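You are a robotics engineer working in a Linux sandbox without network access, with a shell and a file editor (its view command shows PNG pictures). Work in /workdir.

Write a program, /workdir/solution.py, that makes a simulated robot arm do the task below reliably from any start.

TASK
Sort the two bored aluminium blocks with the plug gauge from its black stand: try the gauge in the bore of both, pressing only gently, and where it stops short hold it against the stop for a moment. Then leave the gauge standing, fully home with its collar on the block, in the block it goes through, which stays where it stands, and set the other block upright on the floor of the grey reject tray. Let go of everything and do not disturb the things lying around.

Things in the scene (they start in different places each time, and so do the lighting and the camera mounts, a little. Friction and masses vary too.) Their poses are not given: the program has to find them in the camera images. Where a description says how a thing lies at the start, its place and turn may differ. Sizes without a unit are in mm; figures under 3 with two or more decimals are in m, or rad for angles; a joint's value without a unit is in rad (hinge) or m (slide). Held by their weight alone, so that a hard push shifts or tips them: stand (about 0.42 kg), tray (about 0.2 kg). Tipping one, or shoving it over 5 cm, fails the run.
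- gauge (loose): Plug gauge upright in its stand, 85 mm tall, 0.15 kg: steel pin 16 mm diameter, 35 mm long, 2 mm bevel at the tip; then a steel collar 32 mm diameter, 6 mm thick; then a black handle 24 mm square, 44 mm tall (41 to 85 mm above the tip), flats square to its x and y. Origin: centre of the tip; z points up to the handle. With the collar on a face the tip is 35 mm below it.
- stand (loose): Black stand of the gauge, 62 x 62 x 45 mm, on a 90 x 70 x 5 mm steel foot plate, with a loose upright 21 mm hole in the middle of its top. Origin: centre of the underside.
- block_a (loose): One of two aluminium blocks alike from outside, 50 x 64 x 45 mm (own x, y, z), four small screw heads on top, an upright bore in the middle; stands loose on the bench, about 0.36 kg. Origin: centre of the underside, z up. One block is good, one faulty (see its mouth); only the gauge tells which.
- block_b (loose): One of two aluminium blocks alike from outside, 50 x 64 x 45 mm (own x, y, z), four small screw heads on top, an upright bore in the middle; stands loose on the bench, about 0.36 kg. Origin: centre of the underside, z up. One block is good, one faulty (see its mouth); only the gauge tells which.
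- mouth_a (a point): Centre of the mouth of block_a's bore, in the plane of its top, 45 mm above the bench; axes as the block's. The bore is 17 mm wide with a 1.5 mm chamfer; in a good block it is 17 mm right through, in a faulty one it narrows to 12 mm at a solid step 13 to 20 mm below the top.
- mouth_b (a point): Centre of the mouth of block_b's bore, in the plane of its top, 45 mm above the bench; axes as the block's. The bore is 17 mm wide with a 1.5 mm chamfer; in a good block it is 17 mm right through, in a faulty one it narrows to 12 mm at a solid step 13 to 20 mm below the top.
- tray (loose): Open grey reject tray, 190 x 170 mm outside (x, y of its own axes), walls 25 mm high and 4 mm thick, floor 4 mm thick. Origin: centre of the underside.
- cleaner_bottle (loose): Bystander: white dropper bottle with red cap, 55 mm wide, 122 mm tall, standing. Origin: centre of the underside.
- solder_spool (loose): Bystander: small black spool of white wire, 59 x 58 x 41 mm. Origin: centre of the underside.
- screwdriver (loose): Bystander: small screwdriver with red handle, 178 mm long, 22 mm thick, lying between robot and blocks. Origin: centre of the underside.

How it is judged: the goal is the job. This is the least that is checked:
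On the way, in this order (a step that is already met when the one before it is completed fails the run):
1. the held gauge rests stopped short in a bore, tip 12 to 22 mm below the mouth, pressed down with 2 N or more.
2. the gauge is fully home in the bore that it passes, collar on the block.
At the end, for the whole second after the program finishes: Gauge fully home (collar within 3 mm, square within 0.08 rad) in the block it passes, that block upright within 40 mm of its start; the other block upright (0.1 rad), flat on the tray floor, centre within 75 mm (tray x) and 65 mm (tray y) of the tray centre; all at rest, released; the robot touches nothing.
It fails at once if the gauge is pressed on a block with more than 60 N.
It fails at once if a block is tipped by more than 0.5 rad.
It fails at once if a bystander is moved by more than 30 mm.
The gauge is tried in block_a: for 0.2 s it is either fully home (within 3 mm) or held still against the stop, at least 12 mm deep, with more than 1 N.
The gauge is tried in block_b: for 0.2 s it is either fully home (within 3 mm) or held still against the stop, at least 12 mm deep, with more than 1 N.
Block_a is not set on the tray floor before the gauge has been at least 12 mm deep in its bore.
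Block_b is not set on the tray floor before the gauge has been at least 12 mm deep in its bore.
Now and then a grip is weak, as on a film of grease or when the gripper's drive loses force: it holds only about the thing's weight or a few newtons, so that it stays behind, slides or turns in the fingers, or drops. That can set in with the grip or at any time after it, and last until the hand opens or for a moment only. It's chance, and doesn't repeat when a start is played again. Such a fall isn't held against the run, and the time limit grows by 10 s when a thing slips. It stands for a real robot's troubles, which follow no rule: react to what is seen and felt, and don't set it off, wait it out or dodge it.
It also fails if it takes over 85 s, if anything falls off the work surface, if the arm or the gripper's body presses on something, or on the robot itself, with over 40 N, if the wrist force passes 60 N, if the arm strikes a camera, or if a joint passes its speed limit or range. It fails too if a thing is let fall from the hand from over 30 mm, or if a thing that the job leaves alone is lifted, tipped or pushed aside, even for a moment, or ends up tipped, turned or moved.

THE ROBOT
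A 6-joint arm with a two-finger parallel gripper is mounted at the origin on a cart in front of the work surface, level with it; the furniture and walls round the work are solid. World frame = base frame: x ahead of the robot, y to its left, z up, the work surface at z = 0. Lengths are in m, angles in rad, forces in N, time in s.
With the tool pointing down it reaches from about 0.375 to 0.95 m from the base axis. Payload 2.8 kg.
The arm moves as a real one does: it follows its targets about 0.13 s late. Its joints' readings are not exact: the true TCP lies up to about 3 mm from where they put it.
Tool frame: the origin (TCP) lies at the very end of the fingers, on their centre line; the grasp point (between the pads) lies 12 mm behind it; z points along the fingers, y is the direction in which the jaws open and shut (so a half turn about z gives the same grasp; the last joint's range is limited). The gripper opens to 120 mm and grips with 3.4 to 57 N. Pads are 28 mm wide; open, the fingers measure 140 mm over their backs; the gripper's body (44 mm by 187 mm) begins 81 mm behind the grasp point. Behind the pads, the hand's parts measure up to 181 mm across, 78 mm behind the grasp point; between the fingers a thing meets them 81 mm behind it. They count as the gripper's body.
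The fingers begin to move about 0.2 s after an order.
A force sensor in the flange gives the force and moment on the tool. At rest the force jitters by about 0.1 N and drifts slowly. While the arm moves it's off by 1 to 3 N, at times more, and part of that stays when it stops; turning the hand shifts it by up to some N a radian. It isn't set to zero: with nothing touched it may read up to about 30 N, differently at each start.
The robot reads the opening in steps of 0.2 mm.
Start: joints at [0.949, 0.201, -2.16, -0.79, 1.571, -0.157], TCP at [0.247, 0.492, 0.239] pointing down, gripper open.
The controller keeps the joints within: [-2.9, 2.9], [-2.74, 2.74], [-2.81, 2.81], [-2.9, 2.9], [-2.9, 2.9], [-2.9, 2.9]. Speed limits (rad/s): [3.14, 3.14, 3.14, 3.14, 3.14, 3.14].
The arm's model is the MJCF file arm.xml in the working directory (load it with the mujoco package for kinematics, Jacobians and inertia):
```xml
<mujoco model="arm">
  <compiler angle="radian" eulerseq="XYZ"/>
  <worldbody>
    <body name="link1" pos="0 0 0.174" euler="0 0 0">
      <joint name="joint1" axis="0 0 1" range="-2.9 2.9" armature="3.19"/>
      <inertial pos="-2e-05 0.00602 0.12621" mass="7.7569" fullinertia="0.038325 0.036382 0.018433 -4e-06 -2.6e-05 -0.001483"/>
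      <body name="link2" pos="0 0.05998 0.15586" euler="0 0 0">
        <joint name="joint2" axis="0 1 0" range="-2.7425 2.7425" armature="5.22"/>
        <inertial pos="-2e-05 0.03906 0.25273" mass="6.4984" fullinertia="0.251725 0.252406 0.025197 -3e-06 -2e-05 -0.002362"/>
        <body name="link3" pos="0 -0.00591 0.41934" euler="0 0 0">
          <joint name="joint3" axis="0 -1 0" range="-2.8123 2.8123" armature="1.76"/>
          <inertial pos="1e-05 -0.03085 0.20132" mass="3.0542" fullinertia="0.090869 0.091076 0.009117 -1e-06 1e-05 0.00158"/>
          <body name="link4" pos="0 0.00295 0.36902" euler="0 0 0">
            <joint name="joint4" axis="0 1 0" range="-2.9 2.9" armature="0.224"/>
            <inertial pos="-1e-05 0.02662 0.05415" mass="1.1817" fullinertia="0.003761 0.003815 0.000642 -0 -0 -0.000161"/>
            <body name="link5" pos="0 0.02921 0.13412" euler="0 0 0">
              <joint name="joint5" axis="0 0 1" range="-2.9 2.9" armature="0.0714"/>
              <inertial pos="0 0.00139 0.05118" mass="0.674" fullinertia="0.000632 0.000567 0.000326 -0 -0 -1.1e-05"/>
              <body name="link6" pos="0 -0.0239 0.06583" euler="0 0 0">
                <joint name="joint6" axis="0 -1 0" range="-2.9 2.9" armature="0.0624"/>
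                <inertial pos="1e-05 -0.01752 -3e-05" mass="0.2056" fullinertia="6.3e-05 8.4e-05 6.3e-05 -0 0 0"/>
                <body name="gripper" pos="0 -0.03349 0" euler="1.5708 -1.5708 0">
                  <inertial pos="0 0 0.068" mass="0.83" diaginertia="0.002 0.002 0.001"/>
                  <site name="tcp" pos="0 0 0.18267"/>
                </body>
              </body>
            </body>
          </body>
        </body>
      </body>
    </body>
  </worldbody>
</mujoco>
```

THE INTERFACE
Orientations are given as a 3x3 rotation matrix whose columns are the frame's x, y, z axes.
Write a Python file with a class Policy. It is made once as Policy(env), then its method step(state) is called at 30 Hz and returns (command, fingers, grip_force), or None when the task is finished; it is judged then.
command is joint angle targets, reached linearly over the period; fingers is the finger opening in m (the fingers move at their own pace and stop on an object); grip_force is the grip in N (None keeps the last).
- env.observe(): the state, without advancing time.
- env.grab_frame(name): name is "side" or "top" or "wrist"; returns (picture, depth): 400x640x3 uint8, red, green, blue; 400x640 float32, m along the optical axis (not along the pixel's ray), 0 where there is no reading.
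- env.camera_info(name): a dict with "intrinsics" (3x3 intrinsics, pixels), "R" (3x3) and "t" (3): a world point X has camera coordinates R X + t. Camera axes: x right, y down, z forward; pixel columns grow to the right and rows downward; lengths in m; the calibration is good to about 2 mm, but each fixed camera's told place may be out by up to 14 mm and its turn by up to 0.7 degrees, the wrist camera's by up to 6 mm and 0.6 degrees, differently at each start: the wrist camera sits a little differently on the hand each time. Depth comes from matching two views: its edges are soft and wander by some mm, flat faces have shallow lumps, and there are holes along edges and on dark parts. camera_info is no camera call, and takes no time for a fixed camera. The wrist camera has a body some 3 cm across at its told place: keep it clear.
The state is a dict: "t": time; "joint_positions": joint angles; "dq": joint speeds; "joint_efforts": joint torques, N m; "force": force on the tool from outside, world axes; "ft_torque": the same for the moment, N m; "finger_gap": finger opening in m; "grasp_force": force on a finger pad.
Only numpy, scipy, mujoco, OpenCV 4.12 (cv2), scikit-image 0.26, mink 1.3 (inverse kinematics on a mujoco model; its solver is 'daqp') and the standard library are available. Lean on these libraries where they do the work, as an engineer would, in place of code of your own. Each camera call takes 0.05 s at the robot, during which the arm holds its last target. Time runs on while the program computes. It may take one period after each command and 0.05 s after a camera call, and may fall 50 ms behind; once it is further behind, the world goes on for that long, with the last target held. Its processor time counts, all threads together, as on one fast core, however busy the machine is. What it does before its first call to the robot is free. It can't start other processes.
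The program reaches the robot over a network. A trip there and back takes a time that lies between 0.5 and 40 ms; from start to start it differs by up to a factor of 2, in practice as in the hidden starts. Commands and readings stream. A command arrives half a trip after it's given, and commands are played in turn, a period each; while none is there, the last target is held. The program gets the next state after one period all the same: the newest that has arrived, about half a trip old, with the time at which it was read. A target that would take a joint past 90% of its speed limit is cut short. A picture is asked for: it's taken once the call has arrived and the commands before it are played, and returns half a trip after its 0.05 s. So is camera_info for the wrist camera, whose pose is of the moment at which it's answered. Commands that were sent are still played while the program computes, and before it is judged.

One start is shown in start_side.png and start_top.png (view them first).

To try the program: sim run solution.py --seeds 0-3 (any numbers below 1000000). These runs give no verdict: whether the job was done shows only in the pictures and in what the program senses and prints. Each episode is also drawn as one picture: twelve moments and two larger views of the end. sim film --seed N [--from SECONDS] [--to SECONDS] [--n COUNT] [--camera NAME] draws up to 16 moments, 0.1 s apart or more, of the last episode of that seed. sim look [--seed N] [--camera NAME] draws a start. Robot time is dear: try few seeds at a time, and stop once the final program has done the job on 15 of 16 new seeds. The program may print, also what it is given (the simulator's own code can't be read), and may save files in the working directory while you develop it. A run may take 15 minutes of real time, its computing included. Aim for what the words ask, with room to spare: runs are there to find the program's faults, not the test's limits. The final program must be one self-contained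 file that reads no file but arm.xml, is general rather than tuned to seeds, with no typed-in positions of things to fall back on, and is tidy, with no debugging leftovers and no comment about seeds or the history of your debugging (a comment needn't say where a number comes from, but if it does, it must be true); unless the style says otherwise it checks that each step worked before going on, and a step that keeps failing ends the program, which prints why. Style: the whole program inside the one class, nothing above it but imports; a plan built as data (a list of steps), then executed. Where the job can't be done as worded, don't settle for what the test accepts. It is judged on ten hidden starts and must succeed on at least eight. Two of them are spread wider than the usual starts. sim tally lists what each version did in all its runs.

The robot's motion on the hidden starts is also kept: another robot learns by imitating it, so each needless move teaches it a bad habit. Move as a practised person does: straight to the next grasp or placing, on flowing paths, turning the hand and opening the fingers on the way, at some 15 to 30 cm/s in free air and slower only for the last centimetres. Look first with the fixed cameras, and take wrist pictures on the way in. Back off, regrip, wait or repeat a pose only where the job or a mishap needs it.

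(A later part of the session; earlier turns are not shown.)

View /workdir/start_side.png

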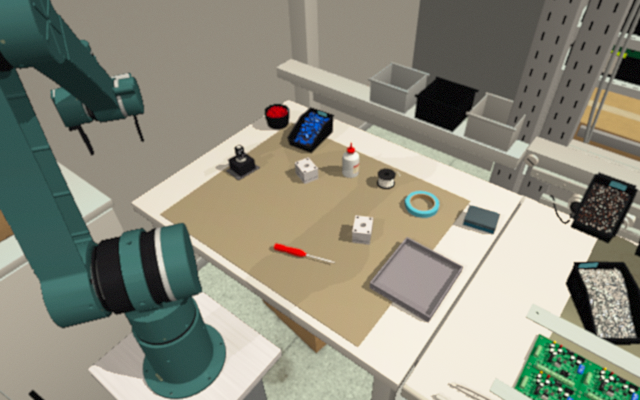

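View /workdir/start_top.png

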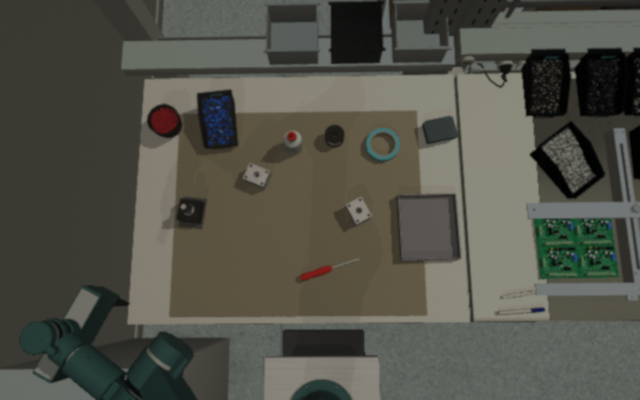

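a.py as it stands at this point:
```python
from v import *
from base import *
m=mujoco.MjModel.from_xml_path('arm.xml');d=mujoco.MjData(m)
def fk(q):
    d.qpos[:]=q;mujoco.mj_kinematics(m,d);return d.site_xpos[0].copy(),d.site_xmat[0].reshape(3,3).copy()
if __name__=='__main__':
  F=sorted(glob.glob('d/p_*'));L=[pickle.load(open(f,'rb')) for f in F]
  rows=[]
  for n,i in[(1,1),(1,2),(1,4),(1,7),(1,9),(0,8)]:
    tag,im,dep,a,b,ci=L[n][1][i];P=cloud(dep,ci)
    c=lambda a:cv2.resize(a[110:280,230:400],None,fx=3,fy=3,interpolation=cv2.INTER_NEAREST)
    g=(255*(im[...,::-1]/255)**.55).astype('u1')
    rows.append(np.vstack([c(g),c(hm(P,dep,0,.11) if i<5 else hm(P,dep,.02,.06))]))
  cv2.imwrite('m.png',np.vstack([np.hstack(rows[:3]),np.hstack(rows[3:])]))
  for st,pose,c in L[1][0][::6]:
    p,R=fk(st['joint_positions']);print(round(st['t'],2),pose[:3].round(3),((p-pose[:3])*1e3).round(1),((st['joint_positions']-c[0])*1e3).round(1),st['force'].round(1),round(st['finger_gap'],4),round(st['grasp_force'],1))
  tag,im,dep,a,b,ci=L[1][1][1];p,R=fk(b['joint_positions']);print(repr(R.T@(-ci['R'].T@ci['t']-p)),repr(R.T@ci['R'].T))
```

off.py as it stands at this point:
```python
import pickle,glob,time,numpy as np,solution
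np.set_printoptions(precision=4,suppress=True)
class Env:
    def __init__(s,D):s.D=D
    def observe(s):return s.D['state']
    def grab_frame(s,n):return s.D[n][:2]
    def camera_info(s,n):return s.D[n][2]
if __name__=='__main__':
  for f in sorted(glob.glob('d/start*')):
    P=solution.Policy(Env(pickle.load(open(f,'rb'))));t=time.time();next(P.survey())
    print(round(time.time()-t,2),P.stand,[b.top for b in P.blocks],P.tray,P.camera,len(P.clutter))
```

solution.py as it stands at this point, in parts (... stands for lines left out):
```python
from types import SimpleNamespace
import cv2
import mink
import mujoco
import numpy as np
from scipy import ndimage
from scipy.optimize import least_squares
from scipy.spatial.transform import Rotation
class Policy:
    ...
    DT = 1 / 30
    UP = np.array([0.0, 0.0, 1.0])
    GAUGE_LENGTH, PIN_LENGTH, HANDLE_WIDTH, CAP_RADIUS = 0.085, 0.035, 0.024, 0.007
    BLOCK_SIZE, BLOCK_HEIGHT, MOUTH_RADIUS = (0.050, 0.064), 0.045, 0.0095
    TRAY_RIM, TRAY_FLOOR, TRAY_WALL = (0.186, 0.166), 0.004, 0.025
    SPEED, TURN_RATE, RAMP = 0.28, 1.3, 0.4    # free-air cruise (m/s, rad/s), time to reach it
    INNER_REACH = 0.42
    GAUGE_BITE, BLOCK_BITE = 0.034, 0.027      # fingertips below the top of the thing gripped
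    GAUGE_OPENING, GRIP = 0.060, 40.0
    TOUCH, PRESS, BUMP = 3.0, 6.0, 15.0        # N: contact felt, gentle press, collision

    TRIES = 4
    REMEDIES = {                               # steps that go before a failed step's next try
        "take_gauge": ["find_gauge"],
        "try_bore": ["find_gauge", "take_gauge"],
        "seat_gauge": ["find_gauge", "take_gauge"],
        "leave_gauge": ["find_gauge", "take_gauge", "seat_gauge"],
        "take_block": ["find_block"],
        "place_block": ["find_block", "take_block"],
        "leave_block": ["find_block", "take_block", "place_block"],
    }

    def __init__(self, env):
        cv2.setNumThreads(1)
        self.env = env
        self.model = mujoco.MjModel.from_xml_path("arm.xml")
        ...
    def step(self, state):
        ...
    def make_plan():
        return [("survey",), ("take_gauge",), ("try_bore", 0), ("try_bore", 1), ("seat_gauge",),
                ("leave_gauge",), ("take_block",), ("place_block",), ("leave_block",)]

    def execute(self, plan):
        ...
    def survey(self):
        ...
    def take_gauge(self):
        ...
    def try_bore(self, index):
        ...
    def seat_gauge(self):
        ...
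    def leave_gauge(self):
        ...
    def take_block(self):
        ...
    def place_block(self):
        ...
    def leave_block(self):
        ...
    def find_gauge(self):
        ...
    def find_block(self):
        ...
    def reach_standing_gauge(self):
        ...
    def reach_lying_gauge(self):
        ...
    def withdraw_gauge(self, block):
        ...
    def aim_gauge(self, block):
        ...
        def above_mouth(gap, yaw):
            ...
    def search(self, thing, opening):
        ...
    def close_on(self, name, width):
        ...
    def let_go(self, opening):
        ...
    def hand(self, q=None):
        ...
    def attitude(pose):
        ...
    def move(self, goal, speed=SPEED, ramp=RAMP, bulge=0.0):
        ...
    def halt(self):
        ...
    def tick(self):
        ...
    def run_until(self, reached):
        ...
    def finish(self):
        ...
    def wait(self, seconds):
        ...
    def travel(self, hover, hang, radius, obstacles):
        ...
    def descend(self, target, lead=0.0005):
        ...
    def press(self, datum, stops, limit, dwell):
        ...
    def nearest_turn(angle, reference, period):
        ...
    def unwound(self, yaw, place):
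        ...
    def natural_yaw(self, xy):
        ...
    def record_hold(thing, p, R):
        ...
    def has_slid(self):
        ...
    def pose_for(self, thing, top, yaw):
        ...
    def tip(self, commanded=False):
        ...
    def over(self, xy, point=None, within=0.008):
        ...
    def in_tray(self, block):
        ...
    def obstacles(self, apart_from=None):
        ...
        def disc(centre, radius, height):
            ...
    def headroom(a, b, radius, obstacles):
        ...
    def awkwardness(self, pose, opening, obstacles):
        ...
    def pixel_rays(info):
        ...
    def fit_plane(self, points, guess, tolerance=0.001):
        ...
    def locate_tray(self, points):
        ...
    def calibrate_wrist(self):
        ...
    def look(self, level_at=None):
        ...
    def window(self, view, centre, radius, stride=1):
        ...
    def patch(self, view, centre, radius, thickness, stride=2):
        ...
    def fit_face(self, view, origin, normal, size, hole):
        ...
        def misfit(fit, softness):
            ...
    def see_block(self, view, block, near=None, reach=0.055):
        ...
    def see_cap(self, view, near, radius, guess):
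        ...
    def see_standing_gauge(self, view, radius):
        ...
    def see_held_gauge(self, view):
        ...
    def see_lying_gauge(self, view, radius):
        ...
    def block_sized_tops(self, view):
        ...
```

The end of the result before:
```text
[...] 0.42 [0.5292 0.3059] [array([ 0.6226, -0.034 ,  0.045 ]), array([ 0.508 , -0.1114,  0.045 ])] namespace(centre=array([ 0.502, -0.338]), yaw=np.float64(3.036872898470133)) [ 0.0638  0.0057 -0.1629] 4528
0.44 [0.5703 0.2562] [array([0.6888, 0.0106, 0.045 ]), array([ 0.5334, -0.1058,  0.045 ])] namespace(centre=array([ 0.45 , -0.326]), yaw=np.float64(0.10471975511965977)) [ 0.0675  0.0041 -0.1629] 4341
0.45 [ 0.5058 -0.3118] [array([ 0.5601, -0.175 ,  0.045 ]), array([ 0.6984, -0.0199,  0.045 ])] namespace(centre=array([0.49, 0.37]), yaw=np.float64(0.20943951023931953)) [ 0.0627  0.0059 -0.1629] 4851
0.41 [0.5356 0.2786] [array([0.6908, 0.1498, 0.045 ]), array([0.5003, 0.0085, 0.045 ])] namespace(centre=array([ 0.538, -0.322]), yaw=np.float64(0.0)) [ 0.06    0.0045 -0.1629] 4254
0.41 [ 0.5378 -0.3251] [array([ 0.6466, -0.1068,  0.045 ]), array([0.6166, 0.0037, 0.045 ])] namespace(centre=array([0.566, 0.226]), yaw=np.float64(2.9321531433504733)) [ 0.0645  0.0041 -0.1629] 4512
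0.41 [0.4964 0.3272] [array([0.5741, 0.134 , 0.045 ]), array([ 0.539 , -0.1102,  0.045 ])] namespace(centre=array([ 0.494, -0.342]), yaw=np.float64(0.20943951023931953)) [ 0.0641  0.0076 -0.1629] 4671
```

```bash
cd /workdir; sim run dev.py --seeds 0-1
```

```text
seed 0: ran (22.13 s, 0.09 s of it while the program computed)
  peaks (forces smoothed over 0.04 s; joint_speed as a share of its limit): {'wrist_N': 10.86, 'joint_speed': 0.32}
  printed:
       gauge 1.95 [560.8 259.5  95.3] [ 0.017 -0.001  1.   ] 0.076
       gauge 2.57 [559.9 260.   95.5] [ 0.002 -0.005  1.   ] 0.109
       held 3.99 [ -0.4   0.2 -34.1] [-0.  0. -1.]
       held 5.24 [ -0.5  -0.1 -34.1] [ 0.007  0.002 -1.   ]
       block 5.24 [677.1  15.   44.6] 1.765 [-0.004  0.002  1.   ]
       held 5.86 [ -0.5  -0.1 -34.1] [ 0.005 -0.005 -1.   ]
       block 5.86 [676.5  15.7  44.6] 1.763 [-0.005 -0.007  1.   ]
       held 7.92 [ -0.6  -0.1 -34.1] [ 0.009 -0.011 -1.   ]
    7.9 s: the gauge goes 15.0 mm into block 0
       held 8.4 [ -0.4   0.2 -34.1] [ 0.01   0.012 -1.   ]
       held 9.32 [ -0.5  -0.1 -34.1] [-0.009 -0.007 -1.   ]
       block 9.32 [ 526.6 -102.9   45.1] 1.063 [ 0.001 -0.001  1.   ]
       held 9.93 [ -0.6  -0.1 -34.1] [ 0.001 -0.009 -1.   ]
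       block 9.93 [ 527.  -102.9   45.1] 1.09 [ 0.004 -0.006  1.   ]
       held 12.79 [ -0.5  -0.1 -34.1] [ 0.006  0.    -1.   ]
    12.8 s: the gauge goes 33.7 mm into block 1
       gauge 13.54 [ 527.3 -102.9   96.9] [-0.023  0.011  1.   ] 1.05
       block 14.46 [672.3  16.7  44.9] 1.797 [-0.     0.002  1.   ]
       block 18.28 [ 461.  -295.9  168.9] 1.192 [ 0.005 -0.016  1.   ]
       block 20.83 [ 444.1 -323.4   48.6] 1.137 [ 0.002 -0.035  0.999]
    20.8 s: the gauge is home in the good block, the other is in the tray.
    /workdir/d/r_1799221249.57.pkl
seed 1: ran (25.44 s, 0.09 s of it while the program computed)
  peaks (forces smoothed over 0.04 s; joint_speed as a share of its limit): {'wrist_N': 9.75, 'joint_speed': 0.33}
  printed:
       gauge 4.06 [ 608.8 -357.9   90.8] [ 0.005 -0.028  1.   ] -0.154
       gauge 5.74 [ 607.9 -356.5   91.3] [-0.012 -0.015  1.   ] -0.151
       held 7.16 [ -0.2   0.3 -34.5] [-0.001  0.009 -1.   ]
       held 8.65 [ -0.4   0.1 -34.5] [ 0.007 -0.003 -1.   ]
       block 8.65 [442.6 -56.2  44.5] 1.875 [-0.007 -0.007  1.   ]
       held 9.27 [ -0.3   0.2 -34.5] [-0.01  -0.003 -1.   ]
       block 9.27 [443.8 -58.   44.5] 1.881 [-0.006 -0.001  1.   ]
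       held 11.28 [ -0.3   0.2 -34.6] [-0.009 -0.001 -1.   ]
    11.3 s: the gauge goes 14.7 mm into block 0
       held 11.78 [ -0.2   0.3 -34.6] [ 0.012  0.005 -1.   ]
       held 12.96 [ -0.3   0.1 -34.5] [ 0.002  0.008 -1.   ]
       block 12.96 [670.5  66.4  44. ] 1.183 [ 0.001 -0.003  1.   ]
       held 13.58 [ -0.3   0.1 -34.6] [-0.003 -0.01  -1.   ]
       block 13.58 [670.5  66.1  43. ] 1.172 [-0.007  0.004  1.   ]
       held 16.47 [ -0.3   0.2 -34.5] [ 0.004  0.005 -1.   ]
    16.5 s: the gauge goes 32.9 mm into block 1
       gauge 17.22 [670.9  66.8  95.7] [ 0.009 -0.011  1.   ] 0.57
       block 18.38 [440.5 -58.6  44.6] 1.874 [-0.003 -0.001  1.   ]
       block 21.93 [440.6 317.6  99.6] 2.617 [0.007 0.002 1.   ]
       block 24.14 [441.9 359.2  48.5] 2.686 [0.005 0.    1.   ]
    24.1 s: the gauge is home in the good block, the other is in the tray.
    /workdir/d/r_1799221258.28.pkl
seed 0 drawn, picture: /workdir/pics/film_12_0.png
seed 1 drawn, picture: /workdir/pics/film_12_1.png
2 run
```

View /workdir/pics/film_12_0.png

```bash
cd /workdir; cat > pl.py <<'E'
from a import *
import sys
def plot(f):
    log=pickle.load(open(f,'rb'))[0];t=np.array([l[0]['t'] for l in log]);P=np.array([fk(l[0]['joint_positions'])[0] for l in log])
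    F=np.array([l[0]['force'] for l in log]);F=F-F[0];C=np.array([l[1] for l in log])
    V=np.r_[0,np.linalg.norm(np.diff(P,axis=0),axis=1)/np.diff(t)]
    W=1900;im=np.full((720,W,3),255,'u1');X=t/t[-1]*(W-1)
    def ln(y,lo,hi,r,c):cv2.polylines(im,[np.c_[X,(r+1)*180-np.clip((y-lo)/(hi-lo),0,1)*180].astype('i4')],False,c,1,cv2.LINE_AA)
    for s in range(int(t[-1])+1):x=int(s/t[-1]*W);cv2.line(im,(x,0),(x,720),(225,)*3);cv2.putText(im,str(s),(x,12),0,.4,0)
    for r in range(4):cv2.line(im,(0,r*180),(W,r*180),0)
    ln(P[:,2],0,.25,0,(0,0,255));ln(C[:,2],0,.25,0,(255,0,0));ln(V,0,.4,1,(0,0,0))
    for k,c in enumerate([(0,0,255),(0,160,0),(255,0,0)]):ln(F[:,k],-10,15,2,c)
    ln(np.array([l[0]['finger_gap'] for l in log]),0,.125,3,(0,0,0));ln(np.array([l[0]['grasp_force'] for l in log]),0,60,3,(0,0,255));ln(C[:,3],-3,3,3,(0,160,0))
    return im,t,P,C,F
if __name__=='__main__':
    R=[plot(f) for f in sys.argv[1:]];cv2.imwrite('m.png',np.vstack([r[0] for r in R]))
E
python pl.py d/r_*; python - <<'E'
from pl import *
_,t,P,C,F=plot(sorted(glob.glob('d/r_*'))[1])
for i in np.flatnonzero((t>15.2)&(t<16.9)):print(round(t[i],2),(P[i,2]*1e3).round(2),(C[i,2]*1e3).round(2),F[i].round(1))
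E
```

View /workdir/m.png

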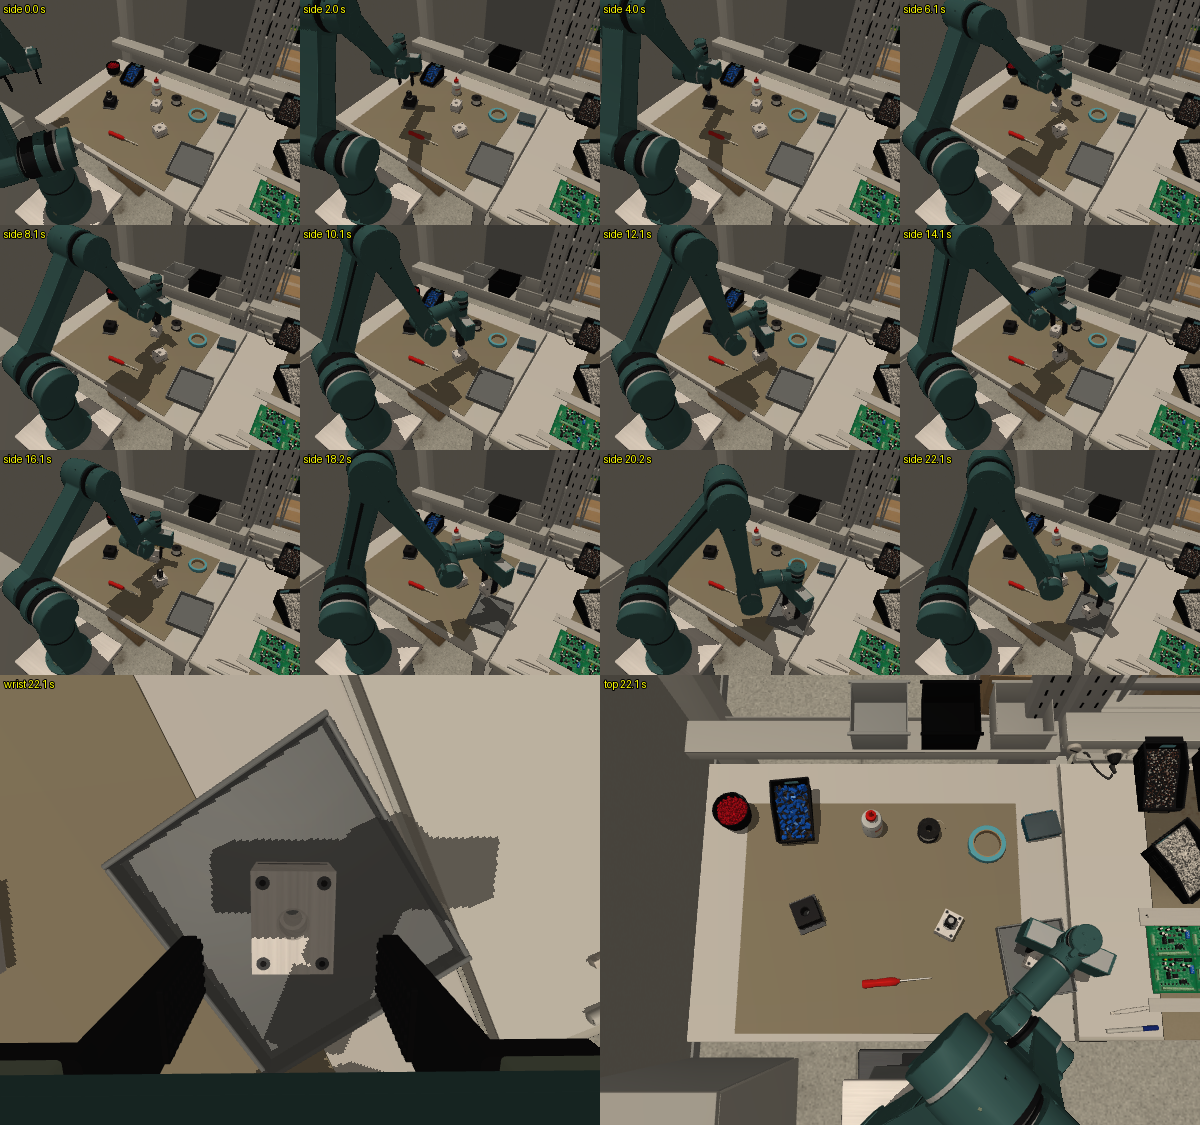

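```text
15.22 73.57 71.21 [-2.8 -0.7 -1.6]
15.25 73.05 70.17 [-2.5 -0.6 -1.8]
15.28 72.53 69.01 [-2.8 -0.7 -1.6]
15.32 71.99 67.84 [-2.3 -0.7 -1.6]
15.35 71.36 66.67 [-2.1 -1.5 -0.7]
15.38 70.54 65.51 [-2.  -1.9 -0.6]
15.42 69.45 64.34 [-2.  -1.5 -0.4]
15.45 68.15 63.17 [-2.5 -1.9 -0.8]
15.48 66.79 62.01 [-2.4 -1.7 -0.9]
15.52 65.51 60.84 [-2.3 -1.  -1.3]
15.55 64.3 59.94 [-2.5 -1.2 -1.2]
15.58 63.08 59.31 [-2.6 -1.8 -1.4]
15.62 61.84 58.81 [-2.4 -1.5 -1.2]
15.65 60.61 58.31 [-2.2 -1.  -1.5]
15.68 60.55 57.81 [-3.  -0.5  1.2]
15.72 60.5 60.05 [-4.8 -0.8  8.9]
15.75 60.5 60.09 [-5.4 -0.4  8.7]
15.78 60.5 60.15 [-5.1 -0.7 10.4]
15.82 60.5 60.17 [-3.3 -0.8  7.4]
15.85 60.5 60.22 [-4.4 -0.6  9.5]
15.88 60.5 60.27 [-4.4 -0.8  9.1]
15.92 60.5 60.31 [-4.  -0.5  8.6]
15.95 60.5 60.35 [-4.3 -0.8  8.8]
15.98 60.5 60.39 [-4.3 -0.7  8.9]
16.02 60.5 60.43 [-4.1 -0.8  8.9]
16.05 60.5 60.48 [-4.2 -0.7  8.8]
16.08 60.5 60.52 [-4.2 -0.8  8.8]
16.12 60.5 60.56 [-4.3 -0.7  8.7]
16.15 60.5 60.6 [-4.  -0.6  8.8]
16.18 60.5 60.64 [-4.2 -0.6  8.8]
16.22 60.5 60.69 [-4.2 -1.1  8.9]
16.25 60.5 60.73 [-4.3 -0.9  8.8]
16.28 60.5 60.77 [-4.3 -1.   8.6]
16.32 60.5 60.81 [-4.3 -0.6  8.9]
16.35 60.5 60.85 [-4.3 -0.9  8.8]
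16.38 60.5 60.89 [-4.1 -0.8  8.8]
16.42 60.5 61.39 [-4.1 -0.6  8.7]
16.5 60.5 61.39 [-4.3 -0.9  8.9]
16.53 60.5 61.39 [-4.2 -0.6  8.7]
16.57 60.5 61.39 [-4.5 -0.8  8.9]
16.6 60.5 61.39 [-4.3 -0.8  8.7]
16.63 60.5 61.39 [-4.2 -0.8  8.6]
16.67 60.5 61.39 [-4.3 -0.8  8.7]
16.7 59.7 61.39 [-2.4 -0.6  0.6]
16.73 58.19 61.39 [-3.  -0.6 -1.3]
16.77 57.86 61.45 [-3.5 -0.9 -1.5]
16.8 58.98 61.87 [-2.7 -0.6  0.3]
16.83 59.99 62.92 [-1.9 -0.5  0.9]
16.87 59.62 64.85 [-1.6 -0.7  1. ]
```

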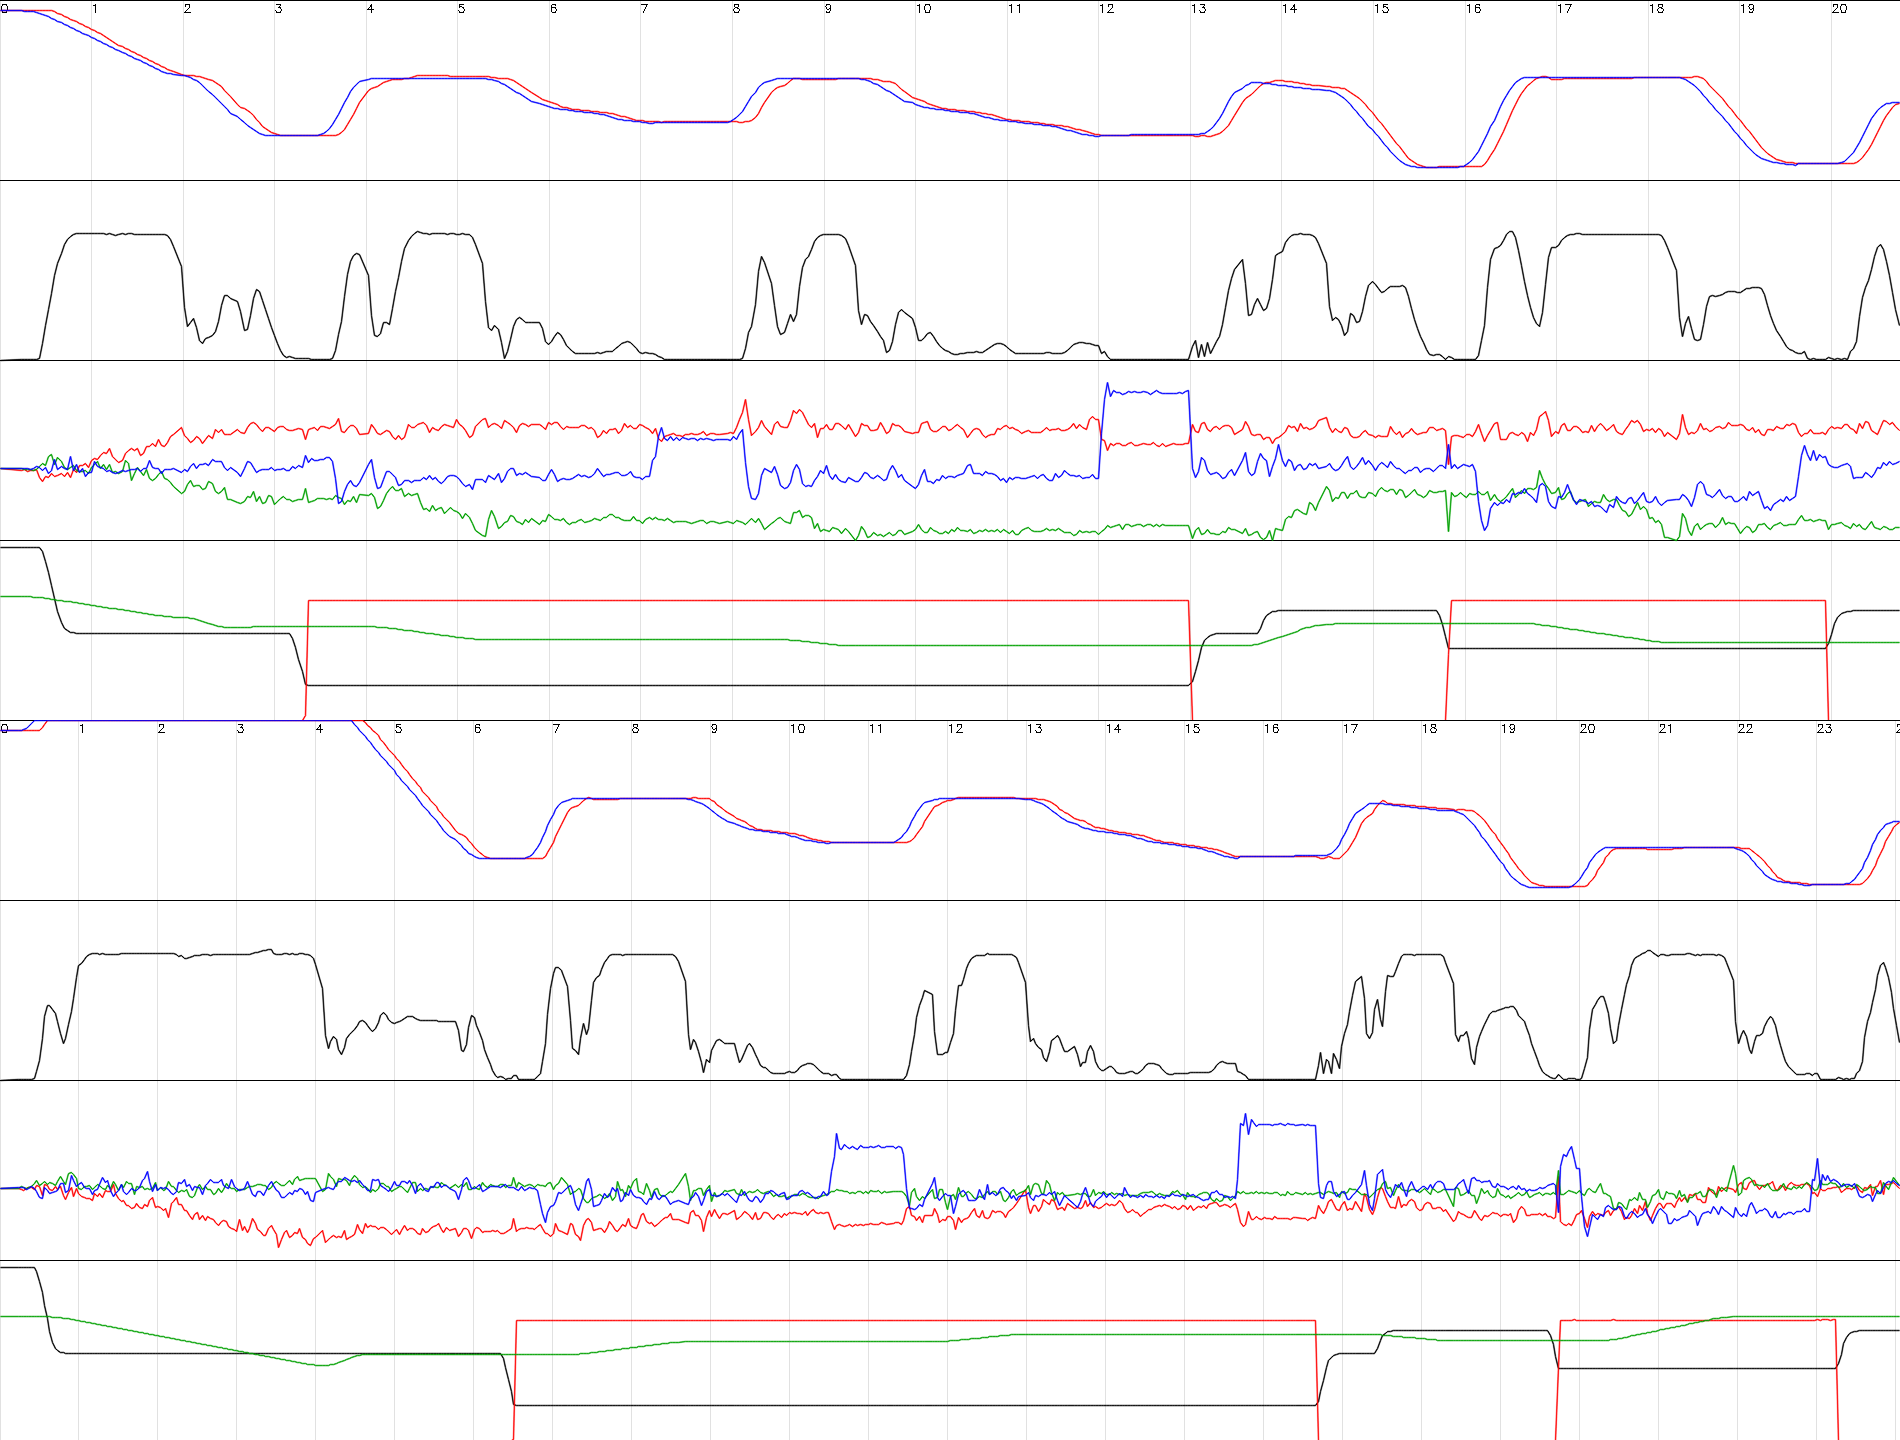

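```bash
cd /workdir; cat > ld.py <<'E'
from off import *
import cv2
def load(f):
    log,views,A=pickle.load(open(f,'rb'))
    P=solution.Policy(Env(pickle.load(open(sorted(glob.glob('d/start*'))[0],'rb'))))
    for k,v in A.items():setattr(P,k,v)
    P.rays=(P.pixel_rays({'intrinsics':P.intrinsics})@P.camera_axes.T).astype('f4')
    return P,log,views
E
python - <<'E'
from ld import *
for f in sorted(glob.glob('d/r_*')):
    P,log,views=load(f)
    for t,v,n in views:
        if n in('try_bore','leave_gauge'):
            top,up=P.see_cap(v,v.p+v.R@[0,0,-.034 if n=='try_bore' else 0],.035,P.UP)
            q=P.patch(v,np.r_[top[:2],.0445],.04,.004,1);pts,g=P.window(v,top,.02);d=np.linalg.norm(pts-top,axis=2)
            print(n,t,top,np.median(q[:,2]),len(q),'depth',.085-top[2]+np.median(q[:,2]),'ring',np.median(pts[(d>.0085)&(d<.0105)][:,2])-top[2])
        if n=='leave_block':
            print(P.fit_plane(P.patch(v,np.r_[v.p[:2],.004],.07,.012),P.UP),v.R[:,2])
E
```

```text
try_bore 7.9167 [0.6771 0.0158 0.1146] 0.04494404756351483 3724 depth 0.015305492537122128 ring -0.0008606795599246653
try_bore 12.7917 [ 0.5273 -0.1029  0.0965] 0.045580580462802334 3673 depth 0.034126474714191585 ring -0.0008233365571815449
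leave_gauge 13.5417 [ 0.5273 -0.1029  0.0969] 0.04612756667401614 4304 depth 0.034209177911603356 ring -0.0007717137582531897
(array([ 0.4585, -0.3298,  0.0034]), array([ 0.0022, -0.0387,  0.9992])) [ 0.0113 -0.0093 -0.9999]
try_bore 11.2833 [ 0.4446 -0.0581  0.1148] 0.045098571691326854 3654 depth 0.01528129415708928 ring -0.0008948307075738599
try_bore 16.4667 [0.6709 0.0669 0.095 ] 0.04421869749900861 3950 depth 0.03417749255716761 ring -0.0008512219481762034
leave_gauge 17.2167 [0.6709 0.0668 0.0957] 0.04483824991861076 4565 depth 0.03415630894266302 ring -0.0008592059453010614
(array([0.4476, 0.3676, 0.0033]), array([0.007 , 0.0033, 1.    ])) [ 0.0097  0.0088 -0.9999]
```

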